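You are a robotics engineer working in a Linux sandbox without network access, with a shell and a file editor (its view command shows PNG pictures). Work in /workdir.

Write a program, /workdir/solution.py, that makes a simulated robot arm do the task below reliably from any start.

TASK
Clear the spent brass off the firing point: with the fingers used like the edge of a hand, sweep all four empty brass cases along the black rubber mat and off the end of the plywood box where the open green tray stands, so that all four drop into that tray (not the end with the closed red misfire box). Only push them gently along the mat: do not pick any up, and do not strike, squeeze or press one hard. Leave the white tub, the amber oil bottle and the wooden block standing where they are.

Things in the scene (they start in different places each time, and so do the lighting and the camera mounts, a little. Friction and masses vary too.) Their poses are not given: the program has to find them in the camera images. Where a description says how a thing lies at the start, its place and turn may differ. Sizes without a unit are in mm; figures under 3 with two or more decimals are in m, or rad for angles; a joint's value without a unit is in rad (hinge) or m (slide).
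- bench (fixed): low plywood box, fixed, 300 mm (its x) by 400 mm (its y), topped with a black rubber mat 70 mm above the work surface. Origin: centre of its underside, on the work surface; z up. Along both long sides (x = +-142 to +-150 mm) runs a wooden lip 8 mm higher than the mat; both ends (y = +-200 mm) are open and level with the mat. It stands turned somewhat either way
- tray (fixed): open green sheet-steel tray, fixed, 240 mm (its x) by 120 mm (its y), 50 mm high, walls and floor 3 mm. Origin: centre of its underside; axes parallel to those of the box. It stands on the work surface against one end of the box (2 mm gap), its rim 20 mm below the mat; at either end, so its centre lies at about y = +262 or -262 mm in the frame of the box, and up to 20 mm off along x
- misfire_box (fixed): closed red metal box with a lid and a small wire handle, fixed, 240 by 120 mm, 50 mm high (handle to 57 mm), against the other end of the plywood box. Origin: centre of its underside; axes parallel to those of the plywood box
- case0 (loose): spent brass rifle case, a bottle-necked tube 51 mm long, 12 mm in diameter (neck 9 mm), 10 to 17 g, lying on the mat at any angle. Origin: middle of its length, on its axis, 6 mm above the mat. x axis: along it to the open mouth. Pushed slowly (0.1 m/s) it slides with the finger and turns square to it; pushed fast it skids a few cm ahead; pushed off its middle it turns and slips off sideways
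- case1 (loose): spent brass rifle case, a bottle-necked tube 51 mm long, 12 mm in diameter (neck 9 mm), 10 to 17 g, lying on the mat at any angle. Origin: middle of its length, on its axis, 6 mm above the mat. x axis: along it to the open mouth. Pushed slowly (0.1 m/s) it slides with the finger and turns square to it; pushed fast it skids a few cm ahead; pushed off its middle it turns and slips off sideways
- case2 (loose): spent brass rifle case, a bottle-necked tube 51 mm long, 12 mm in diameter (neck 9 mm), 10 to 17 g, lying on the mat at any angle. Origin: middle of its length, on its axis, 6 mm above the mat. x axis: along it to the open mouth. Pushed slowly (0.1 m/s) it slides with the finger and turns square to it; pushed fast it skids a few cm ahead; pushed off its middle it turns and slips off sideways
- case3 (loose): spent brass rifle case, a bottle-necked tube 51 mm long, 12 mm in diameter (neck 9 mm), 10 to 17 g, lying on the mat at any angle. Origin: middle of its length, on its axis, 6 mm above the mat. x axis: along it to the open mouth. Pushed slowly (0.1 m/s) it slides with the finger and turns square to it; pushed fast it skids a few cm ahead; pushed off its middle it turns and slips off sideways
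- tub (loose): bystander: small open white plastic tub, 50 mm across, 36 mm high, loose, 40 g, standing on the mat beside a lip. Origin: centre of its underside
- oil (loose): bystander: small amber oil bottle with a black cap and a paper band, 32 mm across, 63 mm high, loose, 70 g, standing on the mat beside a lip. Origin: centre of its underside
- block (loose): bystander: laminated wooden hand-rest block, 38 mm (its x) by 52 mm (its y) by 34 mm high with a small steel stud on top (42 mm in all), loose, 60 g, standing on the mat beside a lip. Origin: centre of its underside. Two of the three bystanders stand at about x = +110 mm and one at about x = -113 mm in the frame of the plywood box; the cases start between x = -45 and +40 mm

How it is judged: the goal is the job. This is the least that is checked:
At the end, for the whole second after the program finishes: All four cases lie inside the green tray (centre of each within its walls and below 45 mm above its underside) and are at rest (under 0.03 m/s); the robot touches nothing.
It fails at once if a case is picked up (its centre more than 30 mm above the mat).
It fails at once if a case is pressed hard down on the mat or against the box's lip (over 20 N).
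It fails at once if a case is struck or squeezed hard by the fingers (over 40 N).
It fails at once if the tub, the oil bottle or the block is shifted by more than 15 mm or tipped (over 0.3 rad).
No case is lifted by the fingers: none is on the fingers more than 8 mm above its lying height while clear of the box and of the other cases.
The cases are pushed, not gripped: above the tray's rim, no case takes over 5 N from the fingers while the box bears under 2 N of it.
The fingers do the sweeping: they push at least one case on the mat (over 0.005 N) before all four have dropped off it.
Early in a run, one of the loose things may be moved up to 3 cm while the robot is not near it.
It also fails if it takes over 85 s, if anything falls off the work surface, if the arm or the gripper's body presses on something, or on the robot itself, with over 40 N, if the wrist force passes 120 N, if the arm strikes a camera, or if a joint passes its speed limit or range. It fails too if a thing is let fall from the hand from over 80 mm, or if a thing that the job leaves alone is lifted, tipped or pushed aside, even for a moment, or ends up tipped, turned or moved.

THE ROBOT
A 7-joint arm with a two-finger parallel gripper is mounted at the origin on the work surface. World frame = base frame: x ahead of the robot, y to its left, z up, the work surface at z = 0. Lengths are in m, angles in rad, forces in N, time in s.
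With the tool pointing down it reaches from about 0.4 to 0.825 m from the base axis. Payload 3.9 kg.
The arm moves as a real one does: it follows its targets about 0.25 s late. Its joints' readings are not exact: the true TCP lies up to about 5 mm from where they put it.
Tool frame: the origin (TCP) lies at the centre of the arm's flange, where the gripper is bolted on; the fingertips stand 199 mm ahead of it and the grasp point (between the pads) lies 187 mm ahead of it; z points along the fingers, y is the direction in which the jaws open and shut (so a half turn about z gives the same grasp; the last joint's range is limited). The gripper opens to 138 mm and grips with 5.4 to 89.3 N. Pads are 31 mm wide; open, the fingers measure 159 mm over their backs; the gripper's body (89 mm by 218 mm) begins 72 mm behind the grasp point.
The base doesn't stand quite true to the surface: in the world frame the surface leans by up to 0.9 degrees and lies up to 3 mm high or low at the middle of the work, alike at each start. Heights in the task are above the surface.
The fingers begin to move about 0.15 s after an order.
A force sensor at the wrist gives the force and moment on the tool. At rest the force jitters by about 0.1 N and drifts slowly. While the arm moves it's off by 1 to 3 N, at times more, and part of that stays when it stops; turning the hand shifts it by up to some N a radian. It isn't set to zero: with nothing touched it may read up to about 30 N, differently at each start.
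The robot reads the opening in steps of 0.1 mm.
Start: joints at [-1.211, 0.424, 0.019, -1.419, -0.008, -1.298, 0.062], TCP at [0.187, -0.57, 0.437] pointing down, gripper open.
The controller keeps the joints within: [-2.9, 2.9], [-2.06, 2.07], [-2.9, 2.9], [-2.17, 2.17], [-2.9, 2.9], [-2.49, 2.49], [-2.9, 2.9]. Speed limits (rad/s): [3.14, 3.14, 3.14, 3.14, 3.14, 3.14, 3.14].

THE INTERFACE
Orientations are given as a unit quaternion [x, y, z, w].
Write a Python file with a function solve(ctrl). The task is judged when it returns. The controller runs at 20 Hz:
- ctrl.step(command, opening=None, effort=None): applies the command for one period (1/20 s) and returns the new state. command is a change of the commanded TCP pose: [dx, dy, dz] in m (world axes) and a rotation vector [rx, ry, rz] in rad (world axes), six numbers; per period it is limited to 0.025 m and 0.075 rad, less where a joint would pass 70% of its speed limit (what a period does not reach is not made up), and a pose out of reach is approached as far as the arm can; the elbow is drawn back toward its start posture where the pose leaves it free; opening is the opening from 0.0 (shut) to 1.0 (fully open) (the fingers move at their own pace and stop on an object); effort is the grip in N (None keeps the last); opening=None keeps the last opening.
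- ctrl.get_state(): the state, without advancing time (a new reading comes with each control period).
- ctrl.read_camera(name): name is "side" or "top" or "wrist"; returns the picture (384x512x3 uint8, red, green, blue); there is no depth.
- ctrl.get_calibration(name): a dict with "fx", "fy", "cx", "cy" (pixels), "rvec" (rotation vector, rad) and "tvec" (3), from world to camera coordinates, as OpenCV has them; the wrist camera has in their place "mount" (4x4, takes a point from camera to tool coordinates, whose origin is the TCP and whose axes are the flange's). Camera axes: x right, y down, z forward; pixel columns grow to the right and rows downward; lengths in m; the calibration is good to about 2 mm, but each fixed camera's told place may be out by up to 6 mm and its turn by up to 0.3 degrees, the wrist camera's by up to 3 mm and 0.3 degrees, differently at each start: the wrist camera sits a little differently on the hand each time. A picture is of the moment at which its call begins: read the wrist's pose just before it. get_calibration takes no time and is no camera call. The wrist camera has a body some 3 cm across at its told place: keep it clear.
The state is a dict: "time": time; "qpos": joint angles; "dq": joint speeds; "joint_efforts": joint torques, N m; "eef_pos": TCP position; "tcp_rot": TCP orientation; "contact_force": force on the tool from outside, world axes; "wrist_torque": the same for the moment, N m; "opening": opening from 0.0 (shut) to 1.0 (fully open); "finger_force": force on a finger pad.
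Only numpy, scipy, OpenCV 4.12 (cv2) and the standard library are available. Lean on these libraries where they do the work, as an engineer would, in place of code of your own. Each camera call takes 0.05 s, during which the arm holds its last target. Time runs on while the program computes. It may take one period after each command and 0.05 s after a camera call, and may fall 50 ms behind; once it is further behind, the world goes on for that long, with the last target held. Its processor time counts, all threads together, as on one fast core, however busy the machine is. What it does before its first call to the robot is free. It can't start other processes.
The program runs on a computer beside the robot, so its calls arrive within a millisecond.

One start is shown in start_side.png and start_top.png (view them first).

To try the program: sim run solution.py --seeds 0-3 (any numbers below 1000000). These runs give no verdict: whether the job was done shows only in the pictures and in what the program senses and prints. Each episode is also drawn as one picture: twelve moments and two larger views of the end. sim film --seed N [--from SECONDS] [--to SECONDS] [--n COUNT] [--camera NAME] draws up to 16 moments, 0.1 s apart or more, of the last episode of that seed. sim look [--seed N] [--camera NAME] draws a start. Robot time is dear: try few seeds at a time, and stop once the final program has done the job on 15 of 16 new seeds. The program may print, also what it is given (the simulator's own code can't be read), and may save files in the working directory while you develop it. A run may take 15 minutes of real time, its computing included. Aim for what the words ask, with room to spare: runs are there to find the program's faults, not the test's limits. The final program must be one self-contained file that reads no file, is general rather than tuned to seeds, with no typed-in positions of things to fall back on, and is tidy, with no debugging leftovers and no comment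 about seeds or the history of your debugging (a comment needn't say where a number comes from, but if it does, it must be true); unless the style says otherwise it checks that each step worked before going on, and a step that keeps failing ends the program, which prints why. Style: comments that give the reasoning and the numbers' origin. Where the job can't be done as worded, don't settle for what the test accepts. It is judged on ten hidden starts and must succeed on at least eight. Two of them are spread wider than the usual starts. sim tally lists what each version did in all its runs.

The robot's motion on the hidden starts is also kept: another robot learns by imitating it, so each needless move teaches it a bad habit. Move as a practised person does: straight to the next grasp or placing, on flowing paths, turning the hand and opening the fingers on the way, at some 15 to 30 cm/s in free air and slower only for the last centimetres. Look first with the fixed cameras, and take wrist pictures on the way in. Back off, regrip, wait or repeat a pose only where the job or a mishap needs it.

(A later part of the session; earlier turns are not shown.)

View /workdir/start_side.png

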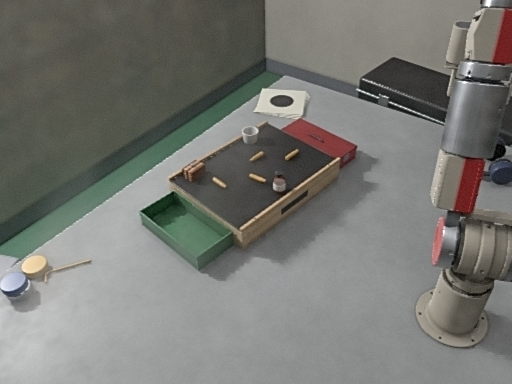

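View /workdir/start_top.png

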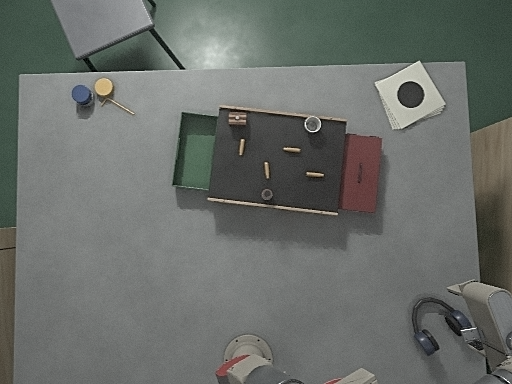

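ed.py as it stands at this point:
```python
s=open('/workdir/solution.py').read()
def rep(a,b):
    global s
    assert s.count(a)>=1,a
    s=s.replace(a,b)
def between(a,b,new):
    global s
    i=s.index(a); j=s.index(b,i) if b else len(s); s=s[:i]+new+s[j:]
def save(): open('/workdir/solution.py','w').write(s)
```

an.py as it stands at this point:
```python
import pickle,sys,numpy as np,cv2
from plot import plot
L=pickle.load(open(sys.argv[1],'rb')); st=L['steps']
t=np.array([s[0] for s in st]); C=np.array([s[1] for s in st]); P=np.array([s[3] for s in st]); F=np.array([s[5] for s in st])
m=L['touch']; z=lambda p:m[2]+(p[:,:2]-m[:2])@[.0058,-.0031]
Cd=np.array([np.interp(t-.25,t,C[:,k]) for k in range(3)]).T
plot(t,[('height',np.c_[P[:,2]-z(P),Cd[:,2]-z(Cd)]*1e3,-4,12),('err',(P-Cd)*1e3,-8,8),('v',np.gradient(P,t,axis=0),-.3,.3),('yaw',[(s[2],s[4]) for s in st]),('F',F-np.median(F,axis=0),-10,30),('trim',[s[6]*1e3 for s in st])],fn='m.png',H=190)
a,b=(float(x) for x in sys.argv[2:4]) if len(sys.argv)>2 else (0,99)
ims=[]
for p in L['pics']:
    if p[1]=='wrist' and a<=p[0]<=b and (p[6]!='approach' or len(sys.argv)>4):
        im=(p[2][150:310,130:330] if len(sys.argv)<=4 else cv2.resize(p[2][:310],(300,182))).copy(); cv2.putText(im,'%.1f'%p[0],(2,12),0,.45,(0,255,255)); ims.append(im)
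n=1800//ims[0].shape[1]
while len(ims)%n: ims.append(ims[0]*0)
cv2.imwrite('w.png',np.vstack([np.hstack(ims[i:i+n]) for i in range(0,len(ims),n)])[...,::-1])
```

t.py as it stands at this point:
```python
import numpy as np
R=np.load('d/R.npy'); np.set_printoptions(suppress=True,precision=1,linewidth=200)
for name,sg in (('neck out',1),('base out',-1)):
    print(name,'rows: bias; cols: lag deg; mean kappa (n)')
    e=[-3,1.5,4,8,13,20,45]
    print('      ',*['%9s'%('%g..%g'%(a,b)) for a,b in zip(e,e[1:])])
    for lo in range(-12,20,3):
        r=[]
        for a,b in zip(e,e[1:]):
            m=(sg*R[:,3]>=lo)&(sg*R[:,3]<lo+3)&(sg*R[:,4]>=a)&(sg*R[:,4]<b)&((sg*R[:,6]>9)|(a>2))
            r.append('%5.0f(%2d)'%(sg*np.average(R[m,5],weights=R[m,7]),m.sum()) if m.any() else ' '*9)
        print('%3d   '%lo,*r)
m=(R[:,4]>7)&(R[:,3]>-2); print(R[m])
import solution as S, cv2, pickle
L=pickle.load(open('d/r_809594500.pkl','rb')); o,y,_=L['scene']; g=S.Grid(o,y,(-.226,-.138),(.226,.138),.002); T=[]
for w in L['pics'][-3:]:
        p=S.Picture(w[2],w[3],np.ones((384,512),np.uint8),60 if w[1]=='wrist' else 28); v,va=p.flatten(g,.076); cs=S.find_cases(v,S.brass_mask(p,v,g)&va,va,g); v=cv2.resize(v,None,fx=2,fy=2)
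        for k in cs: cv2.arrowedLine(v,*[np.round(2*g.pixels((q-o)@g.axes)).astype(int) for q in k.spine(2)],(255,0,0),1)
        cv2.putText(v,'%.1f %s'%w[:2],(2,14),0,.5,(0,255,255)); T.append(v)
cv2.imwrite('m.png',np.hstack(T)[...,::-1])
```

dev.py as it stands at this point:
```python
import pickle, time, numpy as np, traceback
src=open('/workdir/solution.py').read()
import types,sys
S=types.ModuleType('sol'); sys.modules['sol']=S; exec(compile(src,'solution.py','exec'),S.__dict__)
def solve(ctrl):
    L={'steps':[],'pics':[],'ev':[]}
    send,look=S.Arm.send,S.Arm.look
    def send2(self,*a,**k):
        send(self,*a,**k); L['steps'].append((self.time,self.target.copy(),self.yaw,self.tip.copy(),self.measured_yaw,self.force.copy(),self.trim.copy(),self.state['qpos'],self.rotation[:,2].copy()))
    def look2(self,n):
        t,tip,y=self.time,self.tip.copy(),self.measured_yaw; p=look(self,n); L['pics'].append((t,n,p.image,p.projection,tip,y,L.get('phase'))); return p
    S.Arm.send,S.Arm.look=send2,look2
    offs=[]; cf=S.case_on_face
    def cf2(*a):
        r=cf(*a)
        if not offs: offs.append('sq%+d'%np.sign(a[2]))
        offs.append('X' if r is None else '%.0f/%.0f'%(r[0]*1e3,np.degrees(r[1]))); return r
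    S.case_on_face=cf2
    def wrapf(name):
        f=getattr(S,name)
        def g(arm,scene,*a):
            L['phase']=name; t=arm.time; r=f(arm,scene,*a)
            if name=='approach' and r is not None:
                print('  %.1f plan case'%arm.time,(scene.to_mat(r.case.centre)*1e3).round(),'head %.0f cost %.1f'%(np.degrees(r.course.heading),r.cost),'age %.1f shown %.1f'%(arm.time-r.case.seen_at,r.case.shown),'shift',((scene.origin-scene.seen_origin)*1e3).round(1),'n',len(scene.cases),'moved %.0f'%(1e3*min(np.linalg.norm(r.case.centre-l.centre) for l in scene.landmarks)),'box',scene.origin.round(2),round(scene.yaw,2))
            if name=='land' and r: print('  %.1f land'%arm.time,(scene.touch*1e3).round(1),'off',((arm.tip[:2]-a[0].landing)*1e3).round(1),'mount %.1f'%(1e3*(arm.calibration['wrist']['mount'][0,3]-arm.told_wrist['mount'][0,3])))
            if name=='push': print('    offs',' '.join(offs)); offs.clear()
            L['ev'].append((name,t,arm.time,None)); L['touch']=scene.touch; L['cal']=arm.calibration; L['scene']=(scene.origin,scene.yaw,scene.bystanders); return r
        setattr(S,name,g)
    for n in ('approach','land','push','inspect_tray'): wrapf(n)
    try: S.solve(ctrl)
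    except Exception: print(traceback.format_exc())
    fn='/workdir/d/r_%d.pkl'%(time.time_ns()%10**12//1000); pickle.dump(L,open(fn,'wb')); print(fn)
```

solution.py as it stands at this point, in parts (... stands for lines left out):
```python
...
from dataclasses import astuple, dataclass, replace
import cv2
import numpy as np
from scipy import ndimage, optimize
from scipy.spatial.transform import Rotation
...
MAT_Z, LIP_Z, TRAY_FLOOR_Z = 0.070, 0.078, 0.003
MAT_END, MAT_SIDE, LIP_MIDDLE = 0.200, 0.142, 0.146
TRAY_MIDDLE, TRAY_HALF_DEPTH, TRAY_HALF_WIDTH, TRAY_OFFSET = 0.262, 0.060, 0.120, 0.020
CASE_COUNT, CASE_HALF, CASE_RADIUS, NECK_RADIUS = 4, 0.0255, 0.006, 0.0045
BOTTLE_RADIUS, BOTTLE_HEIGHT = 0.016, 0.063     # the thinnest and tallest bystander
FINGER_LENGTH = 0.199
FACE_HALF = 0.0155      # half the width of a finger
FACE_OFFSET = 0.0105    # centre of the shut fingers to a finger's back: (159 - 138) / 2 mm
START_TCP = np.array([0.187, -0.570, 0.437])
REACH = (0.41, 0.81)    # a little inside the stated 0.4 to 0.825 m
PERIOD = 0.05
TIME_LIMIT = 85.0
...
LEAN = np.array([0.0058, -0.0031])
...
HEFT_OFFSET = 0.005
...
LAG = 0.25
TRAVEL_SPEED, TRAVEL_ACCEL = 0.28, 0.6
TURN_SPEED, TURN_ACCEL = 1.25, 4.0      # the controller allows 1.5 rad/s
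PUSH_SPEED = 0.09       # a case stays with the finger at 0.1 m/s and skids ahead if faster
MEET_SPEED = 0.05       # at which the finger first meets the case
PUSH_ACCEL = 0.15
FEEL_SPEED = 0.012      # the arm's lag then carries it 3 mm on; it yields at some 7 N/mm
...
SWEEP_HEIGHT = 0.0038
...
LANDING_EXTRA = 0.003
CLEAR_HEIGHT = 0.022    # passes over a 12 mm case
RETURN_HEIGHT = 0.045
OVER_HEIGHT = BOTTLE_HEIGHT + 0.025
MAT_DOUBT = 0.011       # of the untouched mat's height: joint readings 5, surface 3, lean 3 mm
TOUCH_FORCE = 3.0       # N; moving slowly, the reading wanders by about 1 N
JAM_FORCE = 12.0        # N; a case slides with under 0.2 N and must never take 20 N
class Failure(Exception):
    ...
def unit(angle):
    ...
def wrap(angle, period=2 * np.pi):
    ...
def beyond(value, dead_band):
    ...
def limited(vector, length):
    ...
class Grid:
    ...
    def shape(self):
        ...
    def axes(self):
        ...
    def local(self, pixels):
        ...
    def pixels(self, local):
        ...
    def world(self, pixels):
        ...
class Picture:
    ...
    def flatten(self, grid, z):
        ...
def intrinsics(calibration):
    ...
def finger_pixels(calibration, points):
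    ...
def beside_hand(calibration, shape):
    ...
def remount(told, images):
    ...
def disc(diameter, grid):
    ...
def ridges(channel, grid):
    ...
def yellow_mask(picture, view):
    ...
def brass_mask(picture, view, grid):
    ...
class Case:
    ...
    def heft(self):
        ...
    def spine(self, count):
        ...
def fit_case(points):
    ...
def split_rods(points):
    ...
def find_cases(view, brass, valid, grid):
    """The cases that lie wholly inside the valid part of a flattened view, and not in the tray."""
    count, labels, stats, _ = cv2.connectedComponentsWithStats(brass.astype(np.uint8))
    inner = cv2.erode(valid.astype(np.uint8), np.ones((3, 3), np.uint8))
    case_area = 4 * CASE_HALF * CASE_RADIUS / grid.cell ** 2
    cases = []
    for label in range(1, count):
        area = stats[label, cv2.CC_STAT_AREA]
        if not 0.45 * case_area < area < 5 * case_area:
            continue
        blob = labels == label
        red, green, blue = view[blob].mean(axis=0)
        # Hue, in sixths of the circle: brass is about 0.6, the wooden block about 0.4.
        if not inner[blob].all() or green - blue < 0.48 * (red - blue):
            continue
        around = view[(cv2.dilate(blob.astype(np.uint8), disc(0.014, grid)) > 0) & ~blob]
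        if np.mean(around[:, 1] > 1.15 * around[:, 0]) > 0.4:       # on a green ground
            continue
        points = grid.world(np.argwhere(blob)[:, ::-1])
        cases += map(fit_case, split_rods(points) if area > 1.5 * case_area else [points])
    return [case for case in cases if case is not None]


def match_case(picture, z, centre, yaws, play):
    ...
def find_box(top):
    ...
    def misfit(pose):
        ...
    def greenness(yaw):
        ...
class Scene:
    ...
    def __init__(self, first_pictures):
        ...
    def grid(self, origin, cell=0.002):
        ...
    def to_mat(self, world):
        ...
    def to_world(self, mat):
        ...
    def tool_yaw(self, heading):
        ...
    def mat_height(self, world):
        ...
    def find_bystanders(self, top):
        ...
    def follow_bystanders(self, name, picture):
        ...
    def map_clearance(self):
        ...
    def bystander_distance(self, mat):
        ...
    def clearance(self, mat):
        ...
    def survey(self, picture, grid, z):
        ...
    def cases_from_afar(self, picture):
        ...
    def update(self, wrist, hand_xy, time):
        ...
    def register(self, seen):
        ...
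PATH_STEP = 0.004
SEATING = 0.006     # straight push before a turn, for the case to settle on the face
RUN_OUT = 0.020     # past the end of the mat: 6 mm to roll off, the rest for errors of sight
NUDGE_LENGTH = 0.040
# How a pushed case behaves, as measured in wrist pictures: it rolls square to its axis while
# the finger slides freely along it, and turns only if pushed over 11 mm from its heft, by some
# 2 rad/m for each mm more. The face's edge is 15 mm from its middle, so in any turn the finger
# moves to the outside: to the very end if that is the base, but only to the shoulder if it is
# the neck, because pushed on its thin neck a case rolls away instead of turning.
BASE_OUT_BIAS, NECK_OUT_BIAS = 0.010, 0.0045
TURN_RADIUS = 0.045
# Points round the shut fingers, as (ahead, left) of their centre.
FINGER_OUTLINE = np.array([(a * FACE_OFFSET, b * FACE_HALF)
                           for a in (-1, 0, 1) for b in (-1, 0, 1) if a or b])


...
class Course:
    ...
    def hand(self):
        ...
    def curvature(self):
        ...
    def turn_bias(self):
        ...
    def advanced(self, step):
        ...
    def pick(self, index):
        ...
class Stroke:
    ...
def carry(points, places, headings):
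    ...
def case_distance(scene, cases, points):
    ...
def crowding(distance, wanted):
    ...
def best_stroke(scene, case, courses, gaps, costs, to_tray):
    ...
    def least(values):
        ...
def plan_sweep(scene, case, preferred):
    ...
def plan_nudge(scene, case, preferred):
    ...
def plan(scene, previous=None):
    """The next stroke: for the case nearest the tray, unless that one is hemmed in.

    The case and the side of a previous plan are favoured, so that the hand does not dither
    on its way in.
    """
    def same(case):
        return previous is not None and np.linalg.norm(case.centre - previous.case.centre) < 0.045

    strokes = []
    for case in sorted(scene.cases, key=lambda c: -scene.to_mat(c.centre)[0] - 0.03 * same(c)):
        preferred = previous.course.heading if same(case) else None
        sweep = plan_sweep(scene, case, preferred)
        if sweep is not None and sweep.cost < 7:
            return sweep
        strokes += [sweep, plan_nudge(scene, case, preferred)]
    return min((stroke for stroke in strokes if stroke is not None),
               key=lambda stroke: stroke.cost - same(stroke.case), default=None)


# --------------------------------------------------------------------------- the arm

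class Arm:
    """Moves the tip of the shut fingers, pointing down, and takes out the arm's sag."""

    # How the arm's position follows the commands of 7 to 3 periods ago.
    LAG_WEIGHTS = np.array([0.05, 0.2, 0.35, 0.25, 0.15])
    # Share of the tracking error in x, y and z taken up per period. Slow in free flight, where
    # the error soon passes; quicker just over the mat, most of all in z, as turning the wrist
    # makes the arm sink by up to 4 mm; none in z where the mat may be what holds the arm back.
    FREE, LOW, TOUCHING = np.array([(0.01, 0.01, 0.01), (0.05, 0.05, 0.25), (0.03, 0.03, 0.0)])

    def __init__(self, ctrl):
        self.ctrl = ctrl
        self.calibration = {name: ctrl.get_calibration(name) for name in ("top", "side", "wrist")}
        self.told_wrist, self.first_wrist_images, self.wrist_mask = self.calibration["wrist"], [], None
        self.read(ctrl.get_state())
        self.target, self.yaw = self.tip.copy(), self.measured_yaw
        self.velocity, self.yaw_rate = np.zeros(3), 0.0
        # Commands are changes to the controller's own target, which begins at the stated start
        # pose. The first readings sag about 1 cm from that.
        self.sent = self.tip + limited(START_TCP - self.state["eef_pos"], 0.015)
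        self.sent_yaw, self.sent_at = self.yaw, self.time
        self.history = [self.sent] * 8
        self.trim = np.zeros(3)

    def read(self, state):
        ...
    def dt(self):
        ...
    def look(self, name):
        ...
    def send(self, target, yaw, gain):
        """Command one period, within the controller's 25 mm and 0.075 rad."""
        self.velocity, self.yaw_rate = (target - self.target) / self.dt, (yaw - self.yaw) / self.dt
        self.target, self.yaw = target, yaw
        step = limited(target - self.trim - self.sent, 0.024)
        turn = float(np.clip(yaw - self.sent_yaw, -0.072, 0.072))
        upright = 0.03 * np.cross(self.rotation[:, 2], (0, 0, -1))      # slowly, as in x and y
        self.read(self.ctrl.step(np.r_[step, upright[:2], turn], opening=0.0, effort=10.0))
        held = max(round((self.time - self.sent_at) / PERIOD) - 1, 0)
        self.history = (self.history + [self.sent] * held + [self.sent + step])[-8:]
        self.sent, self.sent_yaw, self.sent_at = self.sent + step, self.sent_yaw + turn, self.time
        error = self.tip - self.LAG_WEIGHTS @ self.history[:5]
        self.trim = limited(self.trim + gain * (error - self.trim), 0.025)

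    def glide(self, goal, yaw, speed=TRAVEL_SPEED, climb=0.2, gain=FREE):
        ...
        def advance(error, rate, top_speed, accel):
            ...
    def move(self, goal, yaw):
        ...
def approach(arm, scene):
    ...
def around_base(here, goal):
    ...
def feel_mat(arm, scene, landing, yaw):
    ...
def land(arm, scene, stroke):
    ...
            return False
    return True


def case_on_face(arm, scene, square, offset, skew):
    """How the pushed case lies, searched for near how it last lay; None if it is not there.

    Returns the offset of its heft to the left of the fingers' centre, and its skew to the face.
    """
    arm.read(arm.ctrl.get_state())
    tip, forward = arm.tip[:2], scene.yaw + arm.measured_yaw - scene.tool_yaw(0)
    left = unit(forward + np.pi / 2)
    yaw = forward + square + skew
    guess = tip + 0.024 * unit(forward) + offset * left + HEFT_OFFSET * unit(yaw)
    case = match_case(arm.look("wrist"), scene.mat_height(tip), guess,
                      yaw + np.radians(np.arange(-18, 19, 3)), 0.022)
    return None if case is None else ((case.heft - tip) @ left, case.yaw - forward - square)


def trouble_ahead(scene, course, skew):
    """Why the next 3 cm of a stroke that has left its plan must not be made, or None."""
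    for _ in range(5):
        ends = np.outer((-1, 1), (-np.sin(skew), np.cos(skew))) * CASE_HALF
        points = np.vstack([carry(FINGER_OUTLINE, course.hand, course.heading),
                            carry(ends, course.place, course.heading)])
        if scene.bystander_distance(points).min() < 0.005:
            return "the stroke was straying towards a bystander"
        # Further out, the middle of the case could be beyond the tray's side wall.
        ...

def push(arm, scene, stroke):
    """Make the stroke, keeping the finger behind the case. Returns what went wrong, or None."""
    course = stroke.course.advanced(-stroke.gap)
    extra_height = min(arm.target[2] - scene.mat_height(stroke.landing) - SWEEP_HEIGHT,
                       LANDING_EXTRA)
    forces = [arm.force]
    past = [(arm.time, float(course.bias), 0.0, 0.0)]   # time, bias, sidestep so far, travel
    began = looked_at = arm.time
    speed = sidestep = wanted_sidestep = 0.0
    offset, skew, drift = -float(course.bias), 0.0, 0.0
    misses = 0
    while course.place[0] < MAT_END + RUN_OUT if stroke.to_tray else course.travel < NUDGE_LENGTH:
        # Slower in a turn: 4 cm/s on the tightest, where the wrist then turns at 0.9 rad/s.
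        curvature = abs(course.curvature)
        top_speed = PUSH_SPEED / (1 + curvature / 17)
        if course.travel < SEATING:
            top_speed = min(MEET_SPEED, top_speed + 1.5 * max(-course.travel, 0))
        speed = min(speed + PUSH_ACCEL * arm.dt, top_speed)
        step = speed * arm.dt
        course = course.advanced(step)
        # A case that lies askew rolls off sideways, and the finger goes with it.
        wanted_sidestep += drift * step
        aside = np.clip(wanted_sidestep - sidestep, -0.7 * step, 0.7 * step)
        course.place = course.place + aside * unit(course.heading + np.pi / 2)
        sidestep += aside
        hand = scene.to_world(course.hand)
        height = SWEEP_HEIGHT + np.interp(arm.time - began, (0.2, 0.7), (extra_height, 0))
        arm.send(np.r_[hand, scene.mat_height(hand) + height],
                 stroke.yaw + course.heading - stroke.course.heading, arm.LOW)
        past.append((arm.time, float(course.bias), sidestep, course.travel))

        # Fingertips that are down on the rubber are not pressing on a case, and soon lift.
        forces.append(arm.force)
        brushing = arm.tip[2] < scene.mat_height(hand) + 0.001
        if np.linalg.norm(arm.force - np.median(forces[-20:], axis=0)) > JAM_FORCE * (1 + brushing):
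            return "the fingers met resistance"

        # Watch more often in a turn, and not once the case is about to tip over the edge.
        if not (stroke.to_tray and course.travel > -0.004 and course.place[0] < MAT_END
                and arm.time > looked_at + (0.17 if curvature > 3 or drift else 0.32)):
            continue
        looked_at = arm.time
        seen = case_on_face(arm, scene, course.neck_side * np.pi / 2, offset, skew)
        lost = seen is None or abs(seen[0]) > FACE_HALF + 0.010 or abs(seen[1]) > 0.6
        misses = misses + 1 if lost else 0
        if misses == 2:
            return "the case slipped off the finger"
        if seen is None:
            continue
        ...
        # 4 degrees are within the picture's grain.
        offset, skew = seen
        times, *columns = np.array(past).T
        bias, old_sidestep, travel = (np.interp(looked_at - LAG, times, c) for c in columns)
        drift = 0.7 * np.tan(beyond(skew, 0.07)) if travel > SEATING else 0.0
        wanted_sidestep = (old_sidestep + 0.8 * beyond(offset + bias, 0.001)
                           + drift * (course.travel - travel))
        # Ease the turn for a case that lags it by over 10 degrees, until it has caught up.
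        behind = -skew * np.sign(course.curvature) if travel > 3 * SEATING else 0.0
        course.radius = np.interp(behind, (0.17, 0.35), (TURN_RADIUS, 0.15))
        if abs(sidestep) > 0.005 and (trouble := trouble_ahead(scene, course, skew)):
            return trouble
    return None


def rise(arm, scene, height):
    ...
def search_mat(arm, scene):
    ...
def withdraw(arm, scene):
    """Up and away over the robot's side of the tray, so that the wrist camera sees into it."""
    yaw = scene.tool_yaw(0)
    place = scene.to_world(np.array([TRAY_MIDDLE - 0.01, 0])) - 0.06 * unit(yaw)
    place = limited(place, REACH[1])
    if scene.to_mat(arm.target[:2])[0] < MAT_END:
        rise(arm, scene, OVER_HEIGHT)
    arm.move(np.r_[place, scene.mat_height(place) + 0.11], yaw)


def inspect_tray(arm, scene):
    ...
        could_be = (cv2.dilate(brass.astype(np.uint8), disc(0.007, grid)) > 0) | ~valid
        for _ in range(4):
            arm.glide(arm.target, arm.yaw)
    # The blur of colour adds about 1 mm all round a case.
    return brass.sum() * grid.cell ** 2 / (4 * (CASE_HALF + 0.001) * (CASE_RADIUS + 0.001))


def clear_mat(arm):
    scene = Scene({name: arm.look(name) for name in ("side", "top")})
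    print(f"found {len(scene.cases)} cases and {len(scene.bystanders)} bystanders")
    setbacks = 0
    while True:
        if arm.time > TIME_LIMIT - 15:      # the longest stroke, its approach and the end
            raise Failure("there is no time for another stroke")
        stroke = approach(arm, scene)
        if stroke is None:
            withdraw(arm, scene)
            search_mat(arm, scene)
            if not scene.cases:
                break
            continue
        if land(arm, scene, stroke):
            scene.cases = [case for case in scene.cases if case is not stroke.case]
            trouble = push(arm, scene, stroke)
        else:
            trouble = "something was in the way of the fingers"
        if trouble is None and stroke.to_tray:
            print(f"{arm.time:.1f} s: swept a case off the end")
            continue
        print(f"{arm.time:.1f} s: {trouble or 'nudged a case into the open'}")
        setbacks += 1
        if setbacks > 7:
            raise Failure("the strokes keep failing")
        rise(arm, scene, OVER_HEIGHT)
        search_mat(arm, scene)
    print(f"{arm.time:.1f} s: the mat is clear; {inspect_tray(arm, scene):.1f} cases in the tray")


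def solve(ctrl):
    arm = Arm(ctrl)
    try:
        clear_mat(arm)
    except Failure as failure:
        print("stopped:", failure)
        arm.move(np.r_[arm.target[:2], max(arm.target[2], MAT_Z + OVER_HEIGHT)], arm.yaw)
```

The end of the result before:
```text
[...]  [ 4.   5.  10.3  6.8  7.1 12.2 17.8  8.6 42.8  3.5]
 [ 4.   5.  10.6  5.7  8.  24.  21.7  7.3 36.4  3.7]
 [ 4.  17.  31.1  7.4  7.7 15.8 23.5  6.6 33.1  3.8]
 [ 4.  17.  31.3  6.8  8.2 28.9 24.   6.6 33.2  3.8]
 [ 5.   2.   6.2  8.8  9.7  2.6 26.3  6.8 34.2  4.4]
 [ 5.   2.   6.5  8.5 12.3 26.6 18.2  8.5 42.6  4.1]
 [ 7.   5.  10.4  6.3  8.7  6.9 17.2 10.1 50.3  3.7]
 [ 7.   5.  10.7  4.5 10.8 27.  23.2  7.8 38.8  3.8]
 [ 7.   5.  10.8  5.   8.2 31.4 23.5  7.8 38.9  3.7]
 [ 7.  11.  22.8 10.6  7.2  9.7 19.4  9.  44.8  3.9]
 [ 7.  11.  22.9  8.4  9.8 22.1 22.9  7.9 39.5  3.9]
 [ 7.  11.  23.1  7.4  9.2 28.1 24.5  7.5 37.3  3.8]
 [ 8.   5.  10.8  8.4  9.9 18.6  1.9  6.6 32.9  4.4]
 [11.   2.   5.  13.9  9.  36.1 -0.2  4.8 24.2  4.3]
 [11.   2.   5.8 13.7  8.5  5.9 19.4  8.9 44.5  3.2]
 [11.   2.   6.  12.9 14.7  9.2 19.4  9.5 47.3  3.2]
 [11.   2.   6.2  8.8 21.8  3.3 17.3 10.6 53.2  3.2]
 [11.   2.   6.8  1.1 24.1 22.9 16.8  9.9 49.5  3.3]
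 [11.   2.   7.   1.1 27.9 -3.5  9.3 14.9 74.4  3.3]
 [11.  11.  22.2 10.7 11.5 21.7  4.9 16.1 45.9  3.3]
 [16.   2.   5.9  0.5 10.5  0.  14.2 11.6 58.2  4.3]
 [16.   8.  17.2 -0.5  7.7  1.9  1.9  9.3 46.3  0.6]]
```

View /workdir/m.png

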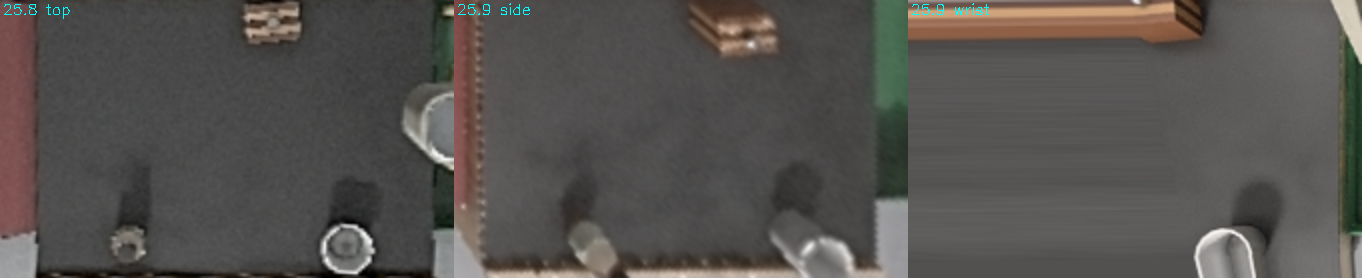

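```bash
cd /workdir; python3 - <<'E'
from ed import *
rep("NECK_OUT_BIAS = 0.010, 0.0045","NECK_OUT_BIAS = 0.010, 0.007")
rep('''        if not 0.45 * case_area < area < 5 * case_area:
            continue''','''        # Longer than two cases end to end, it is an edge of the plywood.
        extent = stats[label, [cv2.CC_STAT_WIDTH, cv2.CC_STAT_HEIGHT]].max() * grid.cell
        if not 0.45 * case_area < area < 5 * case_area or extent > 4.4 * CASE_HALF:
            continue''')
rep('''self.tip + limited(START_TCP - self.state["eef_pos"], 0.015)''','''self.tip + limited(START_TCP - (0, 0, FINGER_LENGTH) - self.tip, 0.015)''')
between("    # Share of the tracking error in x","    def __init__(self, ctrl)",'''    # Share of the tracking error in x, y and z that is taken up per period.
    FREE = np.array([0.01, 0.01, 0.01])         # in flight the errors soon pass by themselves
    TOUCHING = np.array([0.03, 0.03, 0.0])      # the mat may be what holds the arm back
    LOW = np.array([0.05, 0.05, 0.18])          # more in x and y would feed the joints' hunting
    TURNING = np.array([0.18, 0.18, 0.18])      # while the wrist turns, up to 10 mm persists
    # Fingers that run low only brush the mat, but high ones could ride up on a case.
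    MOST_RAISE = 0.002

''')
rep('''        error = self.tip - self.LAG_WEIGHTS @ self.history[:5]
        self.trim = limited(self.trim + gain * (error - self.trim), 0.025)
''','''        error = self.tip - self.LAG_WEIGHTS @ self.history[:5]
        self.trim = limited(self.trim + gain * (error - self.trim), 0.025)
        self.trim[2] = max(self.trim[2], -self.MOST_RAISE)
''')
rep('''    Returns the offset of its heft to the left of the fingers' centre, and its skew to the face.
''','''    Returns the offset of its heft to the left of the fingers' centre, and its skew to the face.
''')
rep('''    past = [(arm.time, float(course.bias), 0.0, 0.0)]   # time, bias, sidestep so far, travel
    began = looked_at = arm.time
''','''    past = [(arm.time, *course.place, 0.0, course.travel)]      # with the sidestep so far
    began = looked_at = arm.time
    turned_at = -np.inf
''')
rep('''        # Slower in a turn: 4 cm/s on the tightest, where the wrist then turns at 0.9 rad/s.
        curvature = abs(course.curvature)
        top_speed = PUSH_SPEED / (1 + curvature / 17)
''','''        # Slower in a turn or with the case askew, as a correction takes 0.4 s to act: 3.5 cm/s
        # in a full turn, where the wrist then turns at 0.8 rad/s.
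        curvature = abs(course.curvature)
        top_speed = PUSH_SPEED / (1 + min(curvature / 14 + 7 * abs(drift), 2))
''')
rep("speed = min(speed + PUSH_ACCEL * arm.dt, top_speed)","speed += np.clip(top_speed - speed, -2 * PUSH_ACCEL * arm.dt, PUSH_ACCEL * arm.dt)")
rep("aside = np.clip(wanted_sidestep - sidestep, -0.7 * step, 0.7 * step)","aside = np.clip(wanted_sidestep - sidestep, -0.04 * arm.dt, 0.04 * arm.dt)")
rep('''        arm.send(np.r_[hand, scene.mat_height(hand) + height],
                 stroke.yaw + course.heading - stroke.course.heading, arm.LOW)
        past.append((arm.time, float(course.bias), sidestep, course.travel))
''','''        turned_at = arm.time if abs(arm.yaw_rate) > 0.25 else turned_at
        arm.send(np.r_[hand, scene.mat_height(hand) + height],
                 stroke.yaw + course.heading - stroke.course.heading,
                 arm.TURNING if arm.time < turned_at + 0.8 else arm.LOW)
        past.append((arm.time, *course.place, sidestep, course.travel))
''')
between("        seen = case_on_face(arm","        # Ease the turn",'''        arm.read(arm.ctrl.get_state())
        tip = scene.to_mat(arm.tip[:2])
        left = unit(arm.measured_yaw - scene.tool_yaw(0) + np.pi / 2)
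        seen = case_on_face(arm, scene, course.neck_side * np.pi / 2, offset, skew)
        lost = seen is None or abs(seen[0]) > FACE_HALF + 0.010 or abs(seen[1]) > 0.6
        misses = misses + 1 if lost else 0
        if misses == 2:
            return "the case slipped off the finger"
        if seen is None:
            continue
        # The picture shows the outcome of what was commanded one lag ago, so compare the case
        # with where the course had it then. 1 mm and 3 degrees are the picture's grain.
        offset, skew = seen
        times, *columns = np.array(past).T
        *place, old_sidestep, travel = (np.interp(looked_at - LAG, times, c) for c in columns)
        drift = np.tan(beyond(skew, 0.055)) if travel > SEATING else 0.0
        wanted_sidestep = (old_sidestep + beyond(offset + (tip - place) @ left, 0.001)
                           + drift * (course.travel - travel))
''')
rep("by over 10 degrees","by over 8 degrees")
rep("(0.17, 0.35), (TURN_RADIUS","(0.14, 0.35), (TURN_RADIUS")
rep("- 0.06 * unit(yaw)","- 0.075 * unit(yaw)")
between("def clear_mat","def solve",'''def clear_mat(arm):
    scene = Scene({name: arm.look(name) for name in ("side", "top")})
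    print(f"found {len(scene.cases)} cases and {len(scene.bystanders)} bystanders")
    swept = setbacks = 0
    while True:
        if arm.time > TIME_LIMIT - 15:      # the longest stroke, its approach and the end
            raise Failure("there is no time for another stroke")
        stroke = approach(arm, scene)
        if stroke is None:
            withdraw(arm, scene)
            in_tray = inspect_tray(arm, scene)
            # Cases lying on one another look like less, but three never look like 3.25.
            if in_tray > CASE_COUNT - 0.75:
                print(f"{arm.time:.1f} s: all four cases are in the tray")
                return
            search_mat(arm, scene)
            if not scene.cases and swept < CASE_COUNT:      # the arm itself may be hiding one
                arm.move(np.r_[scene.to_world(np.array([0.08, 0])), MAT_Z + 0.16], arm.yaw)
                search_mat(arm, scene)
            if not scene.cases:
                print(f"{arm.time:.1f} s: the mat is clear after {swept} sweeps; "
                      f"{in_tray:.1f} cases' worth of brass shows in the tray")
                return
            trouble = "a case is still on the mat"
        elif land(arm, scene, stroke):
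            scene.cases = [case for case in scene.cases if case is not stroke.case]
            trouble = push(arm, scene, stroke)
            if trouble is None and stroke.to_tray:
                swept += 1
                print(f"{arm.time:.1f} s: swept a case off the end")
                continue
        else:
            trouble = "something was in the way of the fingers"
        print(f"{arm.time:.1f} s: {trouble or 'nudged a case into the open'}")
        setbacks += 1
        if setbacks > 7:
            raise Failure("the strokes keep failing")
        if stroke is not None:
            rise(arm, scene, OVER_HEIGHT)
            search_mat(arm, scene)


''')
save()
d=open('dev.py').read()
d=d.replace("            L['ev'].append","            if name=='inspect_tray': print('  tray %.2f'%r)\n            if name=='push' and r is None:\n                h=[1e3*(s[3][2]-scene.mat_height(s[3][:2])) for s in L['steps'] if s[0]>t+.6]; print('    h %.1f..%.1f exit b %.0f'%(min(h),max(h),1e3*scene.to_mat(arm.tip[:2])[1]))\n            L['ev'].append")
open('dev.py','w').write(d)
E
sim run dev.py --seeds 28,29,100,101
```

```text
seed 28: ran (33.12 s, 0.33 s of it while the program computed)
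  peaks (forces smoothed over 0.04 s; joint_speed as a share of its limit): {'wrist_N': 6.3, 'joint_speed': 0.48}
  printed:
    found 4 cases and 3 bystanders
      2.8 plan case [103. -39.] head 64 cost 0.8 age 0.4 shown 1.0 shift [0. 0.] n 4 moved 3 box [ 0.64 -0.05] -1.75
      4.5 land [ 572.3 -114.4   73.7] off [-3.   1.3] mount -0.3
        offs sq-1 -12/0 -13/-0 -9/0 -5/3 -6/9 -6/6 -7/0 -8/-3 -2/0 -0/0
        h 3.6..5.8 exit b 39
    7.5 s: swept a case off the end
      9.1 plan case [35. 28.] head -85 cost 1.4 age 0.9 shown 1.0 shift [3.  1.6] n 3 moved 5 box [ 0.65 -0.05] -1.75
      9.8 land [ 572.3 -114.4   73.7] off [ 1.2 -1.9] mount -0.3
        offs sq+1 11/0 17/0 17/0 14/0 11/0 10/-3 8/-3 7/0 8/0 7/0 6/0 7/0 -0/0 0/0 2/0
        h 2.6..7.3 exit b -49
    13.8 s: swept a case off the end
      15.6 plan case [-27. -35.] head 111 cost 4.3 age 0.2 shown 1.0 shift [ 2.7 -0.4] n 2 moved 2 box [ 0.65 -0.05] -1.75
      16.4 land [ 572.3 -114.4   73.7] off [ 0.1 -2.1] mount -0.3
        offs sq-1 -11/3 -12/3 -13/0 -12/0 -10/0 -9/3 -11/3 -17/9 -16/9 -14/9 -11/6 -11/3 -10/0 -9/-3 -9/-0 -8/-9 -8/-18 -8/-12 -2/-0 -0/0 1/-0 0/0 1/0 -0/0
        h 1.7..8.0 exit b 40
    22.4 s: swept a case off the end
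      24.6 plan case [-118.   34.] head -71 cost 1.2 age 0.1 shown 1.0 shift [ 3.  -0.3] n 1 moved 4 box [ 0.65 -0.05] -1.75
      25.1 land [ 572.3 -114.4   73.7] off [ 1.3 -2.8] mount -0.3
        offs sq+1 11/3 12/3 12/0 11/0 11/0 11/0 9/-3 9/0 7/0 8/0 7/0 -1/0 1/0 -0/0 -1/0 -1/0 -2/0 1/0 3/0
        h 3.1..6.3 exit b -37
    30.6 s: swept a case off the end
      tray 3.86
    31.8 s: all four cases are in the tray
    /workdir/d/r_118794597.pkl
seed 29: ran (35.85 s, 0.05 s of it while the program computed)
  peaks (forces smoothed over 0.04 s; joint_speed as a share of its limit): {'wrist_N': 4.2, 'joint_speed': 0.4}
  printed:
    found 4 cases and 3 bystanders
      2.5 plan case [117. -21.] head 103 cost 3.3 age 0.2 shown 1.0 shift [3.9 7.7] n 4 moved 8 box [ 0.63 -0.07] -1.66
      4.2 land [ 565.7 -181.7   73.9] off [0.9 1.5] mount 4.4
        offs sq+1 -9/18 -10/12 -8/3 -6/3 -8/0 -13/6 -14/12 -10/18 -7/21 -2/21 3/24 12/27
    7.0 s: the stroke was straying towards a bystander
      8.4 plan case [61. 25.] head 11 cost 0.5 age 0.2 shown 1.0 shift [1.7 7.2] n 4 moved 6 box [ 0.63 -0.07] -1.66
      9.1 land [ 565.7 -181.7   73.9] off [-2.1 -4.4] mount 3.7
        offs sq-1 -7/9 -3/9 -4/0 -8/6 -9/6 X -5/3 -3/0 -0/3
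        h 1.4..7.5 exit b 24
    11.9 s: swept a case off the end
      13.7 plan case [-40. -36.] head -7 cost 0.3 age 0.5 shown 1.0 shift [1.4 7. ] n 3 moved 7 box [ 0.63 -0.07] -1.66
      14.3 land [ 565.7 -181.7   73.9] off [-0.2 -1.6] mount 3.7
        offs sq-1 12/0 11/0 7/0 4/0 2/0 -3/0 -2/3 -1/0 -1/0 -1/3
        h 0.1..8.5 exit b -23
    17.9 s: swept a case off the end
      19.8 plan case [-124.   40.] head 5 cost 1.8 age 0.4 shown 1.0 shift [1.3 7. ] n 2 moved 8 box [ 0.63 -0.07] -1.66
      20.4 land [ 565.7 -181.7   73.9] off [1.3 0.8] mount 3.7
        offs sq+1 -7/18 -7/21 -8/12 -3/0 -1/0 -1/0 -1/0 -1/0 -1/0 1/0 -4/0 -2/0
        h 0.5..7.1 exit b 19
    25.1 s: swept a case off the end
      27.1 plan case [120.  67.] head -120 cost 11.7 age 1.4 shown 1.0 shift [1.3 7. ] n 1 moved 68 box [ 0.63 -0.07] -1.66
      27.7 land [ 565.7 -181.7   73.9] off [1.5 3.5] mount 3.7
        offs 
        h 2.2..5.9 exit b 54
    28.6 s: nudged a case into the open
      30.2 plan case [106.  40.] head 27 cost 4.8 age 0.8 shown 1.0 shift [1.3 7. ] n 1 moved 42 box [ 0.63 -0.07] -1.66
      30.9 land [ 565.7 -181.7   73.9] off [-1.4 -2.4] mount 3.7
        offs sq+1 -7/18 -10/21 -4/9 -7/12 -10/6 -11/-0 -2/-0
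        h 3.9..5.1 exit b 52
    33.4 s: swept a case off the end
      tray 3.90
    34.5 s: all four cases are in the tray
    /workdir/d/r_140777938.pkl
seed 100: ran (29.25 s)
  peaks (forces smoothed over 0.04 s; joint_speed as a share of its limit): {'wrist_N': 8.83, 'joint_speed': 0.41}
  printed:
    found 4 cases and 3 bystanders
      3.4 plan case [130. -35.] head 71 cost 1.0 age 0.4 shown 1.0 shift [ 3.8 13.5] n 4 moved 16 box [ 0.6  -0.07] 1.39
      5.2 land [675.6  26.1  73.8] off [-2.4  1.6] mount 3.1
        offs sq-1 -5/9 -2/9 0/0 -3/3 -10/6 -13/6 -12/0 -12/0 -10/0 -6/0 -5/0
        h 3.9..6.0 exit b 32
    8.1 s: swept a case off the end
      9.6 plan case [34. 19.] head 31 cost 0.6 age 0.5 shown 1.0 shift [ 3.3 10.9] n 3 moved 8 box [ 0.59 -0.07] 1.39
      10.1 land [675.6  26.1  73.8] off [-1.5  0.4] mount 3.1
        offs sq+1 -10/-0 -11/-0 -10/-0 -7/3 -4/9 -3/9 -4/9 -4/6 -3/3 -2/0 1/3 -1/0
        h 1.7..7.1 exit b 35
    13.5 s: swept a case off the end
      15.2 plan case [-31. -28.] head 41 cost 0.7 age 0.5 shown 1.0 shift [ 3.9 11. ] n 2 moved 10 box [ 0.6  -0.07] 1.39
      15.9 land [675.6  26.1  73.8] off [ 1.3 -1.5] mount 3.1
        offs sq+1 -8/0 -10/0 -9/0 -8/0 -7/-0 -6/0 -3/0 -1/0 -1/0 -1/-0 -2/0 -4/-0
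        h 2.6..5.9 exit b 41
    19.9 s: swept a case off the end
    a bystander has been moved
      21.9 plan case [-116.   30.] head -1 cost 0.0 age 0.5 shown 1.0 shift [3.  8.4] n 1 moved 9 box [ 0.59 -0.07] 1.39
      22.4 land [675.6  26.1  73.8] off [0.8 0.5] mount 3.1
        offs sq+1 -1/0 -1/0 -1/0 -1/-0 -1/0 -1/0 -4/0 0/0 -1/0 -1/-0 -0/0
        h 2.1..5.6 exit b 19
    26.9 s: swept a case off the end
      tray 3.69
    27.9 s: all four cases are in the tray
    /workdir/d/r_131897637.pkl
seed 101: ran (29.8 s, 0.05 s of it while the program computed)
  peaks (forces smoothed over 0.04 s; joint_speed as a share of its limit): {'wrist_N': 9.15, 'joint_speed': 0.48}
  printed:
    found 4 cases and 3 bystanders
      3.1 plan case [105. -43.] head -31 cost 1.0 age 0.4 shown 1.0 shift [-0.4  8.2] n 4 moved 5 box [0.6 0.1] -1.53
      5.0 land [564.   35.1  73.1] off [-2.4  1.7] mount 3.1
        offs sq+1 10/-6 9/-6 10/0 11/0 9/0 8/0 9/0 10/0
        h 2.8..7.9 exit b -50
    7.7 s: swept a case off the end
      8.9 plan case [33. 23.] head 34 cost 0.9 age 0.2 shown 1.0 shift [-0.6  4.5] n 3 moved 4 box [0.6 0.1] -1.53
      9.6 land [564.   35.1  73.1] off [ 3.  -1.2] mount 3.1
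        offs sq+1 -5/9 -10/9 -12/3 -10/0 -5/3 -5/6 -4/6 -2/6 -3/6 0/3 -2/0 0/0
        h 1.0..5.0 exit b 25
    13.2 s: swept a case off the end
      14.8 plan case [-23. -34.] head 23 cost 0.2 age 0.4 shown 1.0 shift [-1.1  4.7] n 2 moved 4 box [0.6 0.1] -1.53
      15.4 land [564.   35.1  73.1] off [ 0.4 -5.4] mount 3.1
        offs sq-1 -6/0 -3/0 -5/0 -5/0 -3/0 -2/-0 -0/-0 -2/-0 -3/-0 -4/-0
        h 3.6..4.5 exit b 37
    19.0 s: swept a case off the end
      21.1 plan case [-128.   35.] head -71 cost 1.2 age 0.2 shown 1.0 shift [-1.1  4.7] n 1 moved 5 box [0.6 0.1] -1.53
      21.7 land [564.   35.1  73.1] off [ 1.5 -2.4] mount 3.1
        offs sq+1 12/3 13/3 11/3 11/0 11/0 11/0 10/0 10/0 9/0 8/0 7/0 -1/0 1/0 0/0 1/0 0/0 -0/0 -1/0 -0/0
        h 3.2..6.5 exit b -37
    27.4 s: swept a case off the end
      tray 3.65
    28.4 s: all four cases are in the tray
    /workdir/d/r_111835736.pkl
seed 28 drawn, picture: /workdir/pics/film_26_28.png
seed 29 drawn, picture: /workdir/pics/film_26_29.png
seed 100 drawn, picture: /workdir/pics/film_26_100.png
seed 101 drawn, picture: /workdir/pics/film_26_101.png
4 run
```

```bash
cd /workdir; sim tally; python3 an.py d/r_140777938.pkl 0 8; cat > t.py <<'E'
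import solution as S, numpy as np, cv2, pickle
np.set_printoptions(suppress=True,precision=3,linewidth=200)
L=pickle.load(open('d/r_140777938.pkl','rb')); st=L['steps']; t=np.array([s[0] for s in st]); C=np.array([s[1] for s in st])
for s in st:
    if 4.4<s[0]<7.2: print('%.2f'%s[0],((s[3]-[np.interp(s[0]-.24,t,C[:,k]) for k in range(3)])*1e3).round(1),(s[6]*1e3).round(1),'%.2f'%s[2],s[7])
L=pickle.load(open('d/r_131897637.pkl','rb')); o,y,b=L['scene']; g=S.Grid(o,y,(-.226,-.17),(.226,.17),.002); T=[]
for w in L['pics']:
    if w[1]!='wrist' and (w[0]<.5 or w[0]>13):
        p=S.Picture(w[2],w[3],np.ones((384,512),np.uint8),28); v,va=p.flatten(g,.09); v=cv2.resize(v,None,fx=2,fy=2)
        for k in b: cv2.polylines(v,[np.round(2*g.pixels(k)).astype(np.int32)],True,(255,0,0))
        cv2.putText(v,'%.1f %s'%w[:2],(2,14),0,.5,(0,255,255)); T.append(v)
while len(T)%3: T.append(T[0]*0)
cv2.imwrite('m.png',np.vstack([np.hstack(T[i:i+3]) for i in range(0,len(T),3)])[...,::-1])
E
python3 t.py
```

View /workdir/w.png

View /workdir/m.png

```text
version 1, probe.py: 2 runs, on seeds 0-1; peak wrist force 3 N, highest fall 0 mm, largest shift of a thing to be left alone 0 mm
version 2, probe2.py: 1 runs, on seeds 1; peak wrist force 24 N, highest fall 0 mm, largest shift of a thing to be left alone 0 mm
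version 3, probe3.py: 1 runs, on seeds 1; peak wrist force 3 N, highest fall 0 mm, largest shift of a thing to be left alone 0 mm
version 4, dev.py: 2 runs, on seeds 0-1; peak wrist force 54 N, highest fall 49 mm, largest shift of a thing to be left alone 0 mm
version 5, dev.py: 3 runs, on seeds 1,5,8; peak wrist force 11 N, highest fall 47 mm, largest shift of a thing to be left alone 0 mm
version 6, dev.py: 13 runs, on seeds 1,5,8,16,28-29,35,37,49; peak wrist force 11 N, highest fall 50 mm, largest shift of a thing to be left alone 10 mm
version 7, dev.py: 4 runs, on seeds 28-29,100-101; peak wrist force 9 N, highest fall 49 mm, largest shift of a thing to be left alone 0 mm
The program as it stands hasn't run.
4.45 [ 1.4  0.3 -0.8] [-0.1  0.3 -1.7] 1.71 [-0.463  0.529  0.291 -1.696 -0.177 -0.943 -1.8  ]
4.50 [1.8 0.  0. ] [-0.1  0.3 -1.5] 1.71 [-0.459  0.529  0.286 -1.693 -0.174 -0.944 -1.802]
4.55 [ 2.  -0.4  1.2] [ 0.   0.2 -1.2] 1.71 [-0.455  0.529  0.281 -1.689 -0.171 -0.945 -1.805]
4.60 [ 2.3 -0.9  2.5] [ 0.1  0.2 -0.8] 1.71 [-0.451  0.529  0.276 -1.685 -0.169 -0.947 -1.806]
4.65 [ 2.4 -1.4  3.5] [ 0.2  0.1 -0.3] 1.71 [-0.447  0.531  0.272 -1.679 -0.167 -0.95  -1.808]
4.70 [ 2.3 -1.7  3.6] [0.3 0.  0.1] 1.71 [-0.443  0.533  0.267 -1.674 -0.165 -0.952 -1.809]
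4.80 [ 1.1 -2.1  2.8] [ 0.3 -0.1  0.3] 1.71 [-0.434  0.541  0.259 -1.662 -0.161 -0.955 -1.811]
4.85 [ 0.4 -2.1  2.3] [ 0.3 -0.2  0.5] 1.71 [-0.43   0.544  0.255 -1.657 -0.159 -0.957 -1.811]
4.90 [-0.1 -2.1  1.8] [ 0.3 -0.2  0.6] 1.71 [-0.426  0.548  0.252 -1.651 -0.158 -0.96  -1.812]
5.00 [ 0.1 -0.7  0.8] [ 0.3 -0.3  0.6] 1.71 [-0.418  0.557  0.245 -1.638 -0.155 -0.964 -1.815]
5.05 [-0.1  0.4  0.5] [ 0.4 -0.3  0.6] 1.67 [-0.415  0.56   0.243 -1.633 -0.154 -0.965 -1.815]
5.10 [-0.1  0.3  0.2] [ 0.4 -0.2  0.6] 1.63 [-0.412  0.564  0.239 -1.627 -0.153 -0.968 -1.816]
5.20 [ 0.1  0.1 -0.2] [ 0.5 -0.2  0.5] 1.55 [-0.402  0.571  0.228 -1.614 -0.147 -0.972 -1.799]
5.25 [-0.   0.1 -0.3] [ 0.5 -0.3  0.5] 1.52 [-0.396  0.574  0.222 -1.608 -0.144 -0.974 -1.784]
5.30 [-0.2 -0.2 -0.3] [ 0.5 -0.3  0.5] 1.48 [-0.388  0.578  0.213 -1.602 -0.139 -0.976 -1.762]
5.40 [ 0.1 -0.1 -0.4] [ 0.6 -0.3  0.4] 1.40 [-0.37   0.585  0.194 -1.587 -0.127 -0.98  -1.705]
5.45 [ 0.1  0.1 -0.4] [ 0.6 -0.2  0.4] 1.36 [-0.362  0.589  0.185 -1.58  -0.121 -0.983 -1.677]
5.50 [ 0.2  0.9 -0.4] [ 0.7 -0.   0.3] 1.32 [-0.353  0.593  0.176 -1.573 -0.115 -0.986 -1.645]
5.60 [ 1.6  4.1 -0.6] [1.1 0.7 0.2] 1.25 [-0.336  0.601  0.16  -1.557 -0.101 -0.991 -1.578]
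5.65 [ 2.4  6.8 -0.6] [1.4 1.7 0.2] 1.21 [-0.328  0.605  0.154 -1.549 -0.095 -0.993 -1.548]
5.70 [ 2.7  7.9 -0.6] [1.8 2.8 0.1] 1.17 [-0.317  0.609  0.143 -1.541 -0.089 -0.996 -1.514]
5.80 [ 3.2  9.7 -0.7] [2.3 4.1 0. ] 1.10 [-0.298  0.618  0.122 -1.524 -0.076 -1.002 -1.445]
5.85 [ 3.3 10.4 -0.7] [ 2.7  5.3 -0.1] 1.07 [-0.289  0.623  0.113 -1.517 -0.07  -1.004 -1.414]
5.90 [ 3.3 11.3 -0.6] [ 3.1  6.6 -0.1] 1.03 [-0.281  0.627  0.104 -1.509 -0.063 -1.008 -1.381]
6.00 [ 3.   9.5 -0.7] [ 3.5  7.5 -0.2] 0.99 [-0.27   0.636  0.086 -1.493 -0.052 -1.013 -1.318]
6.05 [ 2.6  8.2 -0.6] [ 3.7  8.2 -0.3] 0.98 [-0.266  0.64   0.078 -1.485 -0.047 -1.016 -1.291]
6.10 [ 2.3  7.3 -0.5] [ 4.   8.8 -0.3] 0.96 [-0.263  0.644  0.071 -1.478 -0.042 -1.019 -1.265]
6.20 [ 1.4  4.3 -0.5] [ 4.2  9.1 -0.4] 0.93 [-0.257  0.653  0.059 -1.462 -0.035 -1.026 -1.22 ]
6.25 [ 0.7  2.6 -0.5] [ 4.3  9.3 -0.4] 0.92 [-0.254  0.656  0.054 -1.455 -0.032 -1.028 -1.202]
6.30 [ 0.5  2.1 -0.4] [ 4.3  9.4 -0.5] 0.91 [-0.252  0.66   0.05  -1.448 -0.029 -1.031 -1.185]
6.40 [ 0.3  1.  -0.4] [ 4.3  9.4 -0.5] 0.89 [-0.248  0.667  0.043 -1.435 -0.025 -1.037 -1.157]
6.45 [-0.2  0.  -0.2] [ 4.3  9.3 -0.5] 0.88 [-0.246  0.67   0.038 -1.429 -0.023 -1.04  -1.145]
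6.50 [-0.6 -0.9  0. ] [ 4.2  9.1 -0.5] 0.87 [-0.245  0.674  0.034 -1.423 -0.022 -1.044 -1.133]
6.60 [-1.7 -4.1  0.3] [ 4.   8.4 -0.4] 0.85 [-0.244  0.681  0.028 -1.41  -0.02  -1.05  -1.111]
6.65 [-2.5 -6.   0.4] [ 3.7  7.5 -0.4] 0.84 [-0.245  0.684  0.025 -1.404 -0.019 -1.053 -1.102]
6.70 [-3.  -7.5  0.5] [ 3.3  6.5 -0.3] 0.83 [-0.245  0.687  0.022 -1.397 -0.018 -1.057 -1.091]
6.80 [ -4.1 -11.1   0.5] [ 2.9  5.  -0.2] 0.81 [-0.247  0.694  0.019 -1.383 -0.016 -1.063 -1.07 ]
6.85 [ -4.9 -12.9   0.5] [ 2.3  3.4 -0.2] 0.80 [-0.248  0.698  0.017 -1.377 -0.015 -1.065 -1.06 ]
6.90 [ -5.3 -14.1   0.5] [ 1.7  1.7 -0.1] 0.79 [-0.249  0.701  0.015 -1.371 -0.015 -1.069 -1.05 ]
7.00 [ -4.2 -11.2   0.5] [ 1.7  1.7 -0.1] 0.79 [-0.243  0.708  0.013 -1.358 -0.013 -1.075 -1.028]
7.05 [-3.1 -8.4  0.4] [ 1.7  1.6 -0.1] 0.79 [-0.24   0.711  0.013 -1.352 -0.012 -1.077 -1.019]
7.10 [-2.7 -5.9  1.2] [ 1.7  1.6 -0.1] 0.79 [-0.236  0.713  0.013 -1.346 -0.012 -1.082 -1.012]
7.15 [-2.7 -3.7  2.7] [ 1.7  1.6 -0.1] 0.79 [-0.233  0.714  0.013 -1.339 -0.012 -1.089 -1.006]
```

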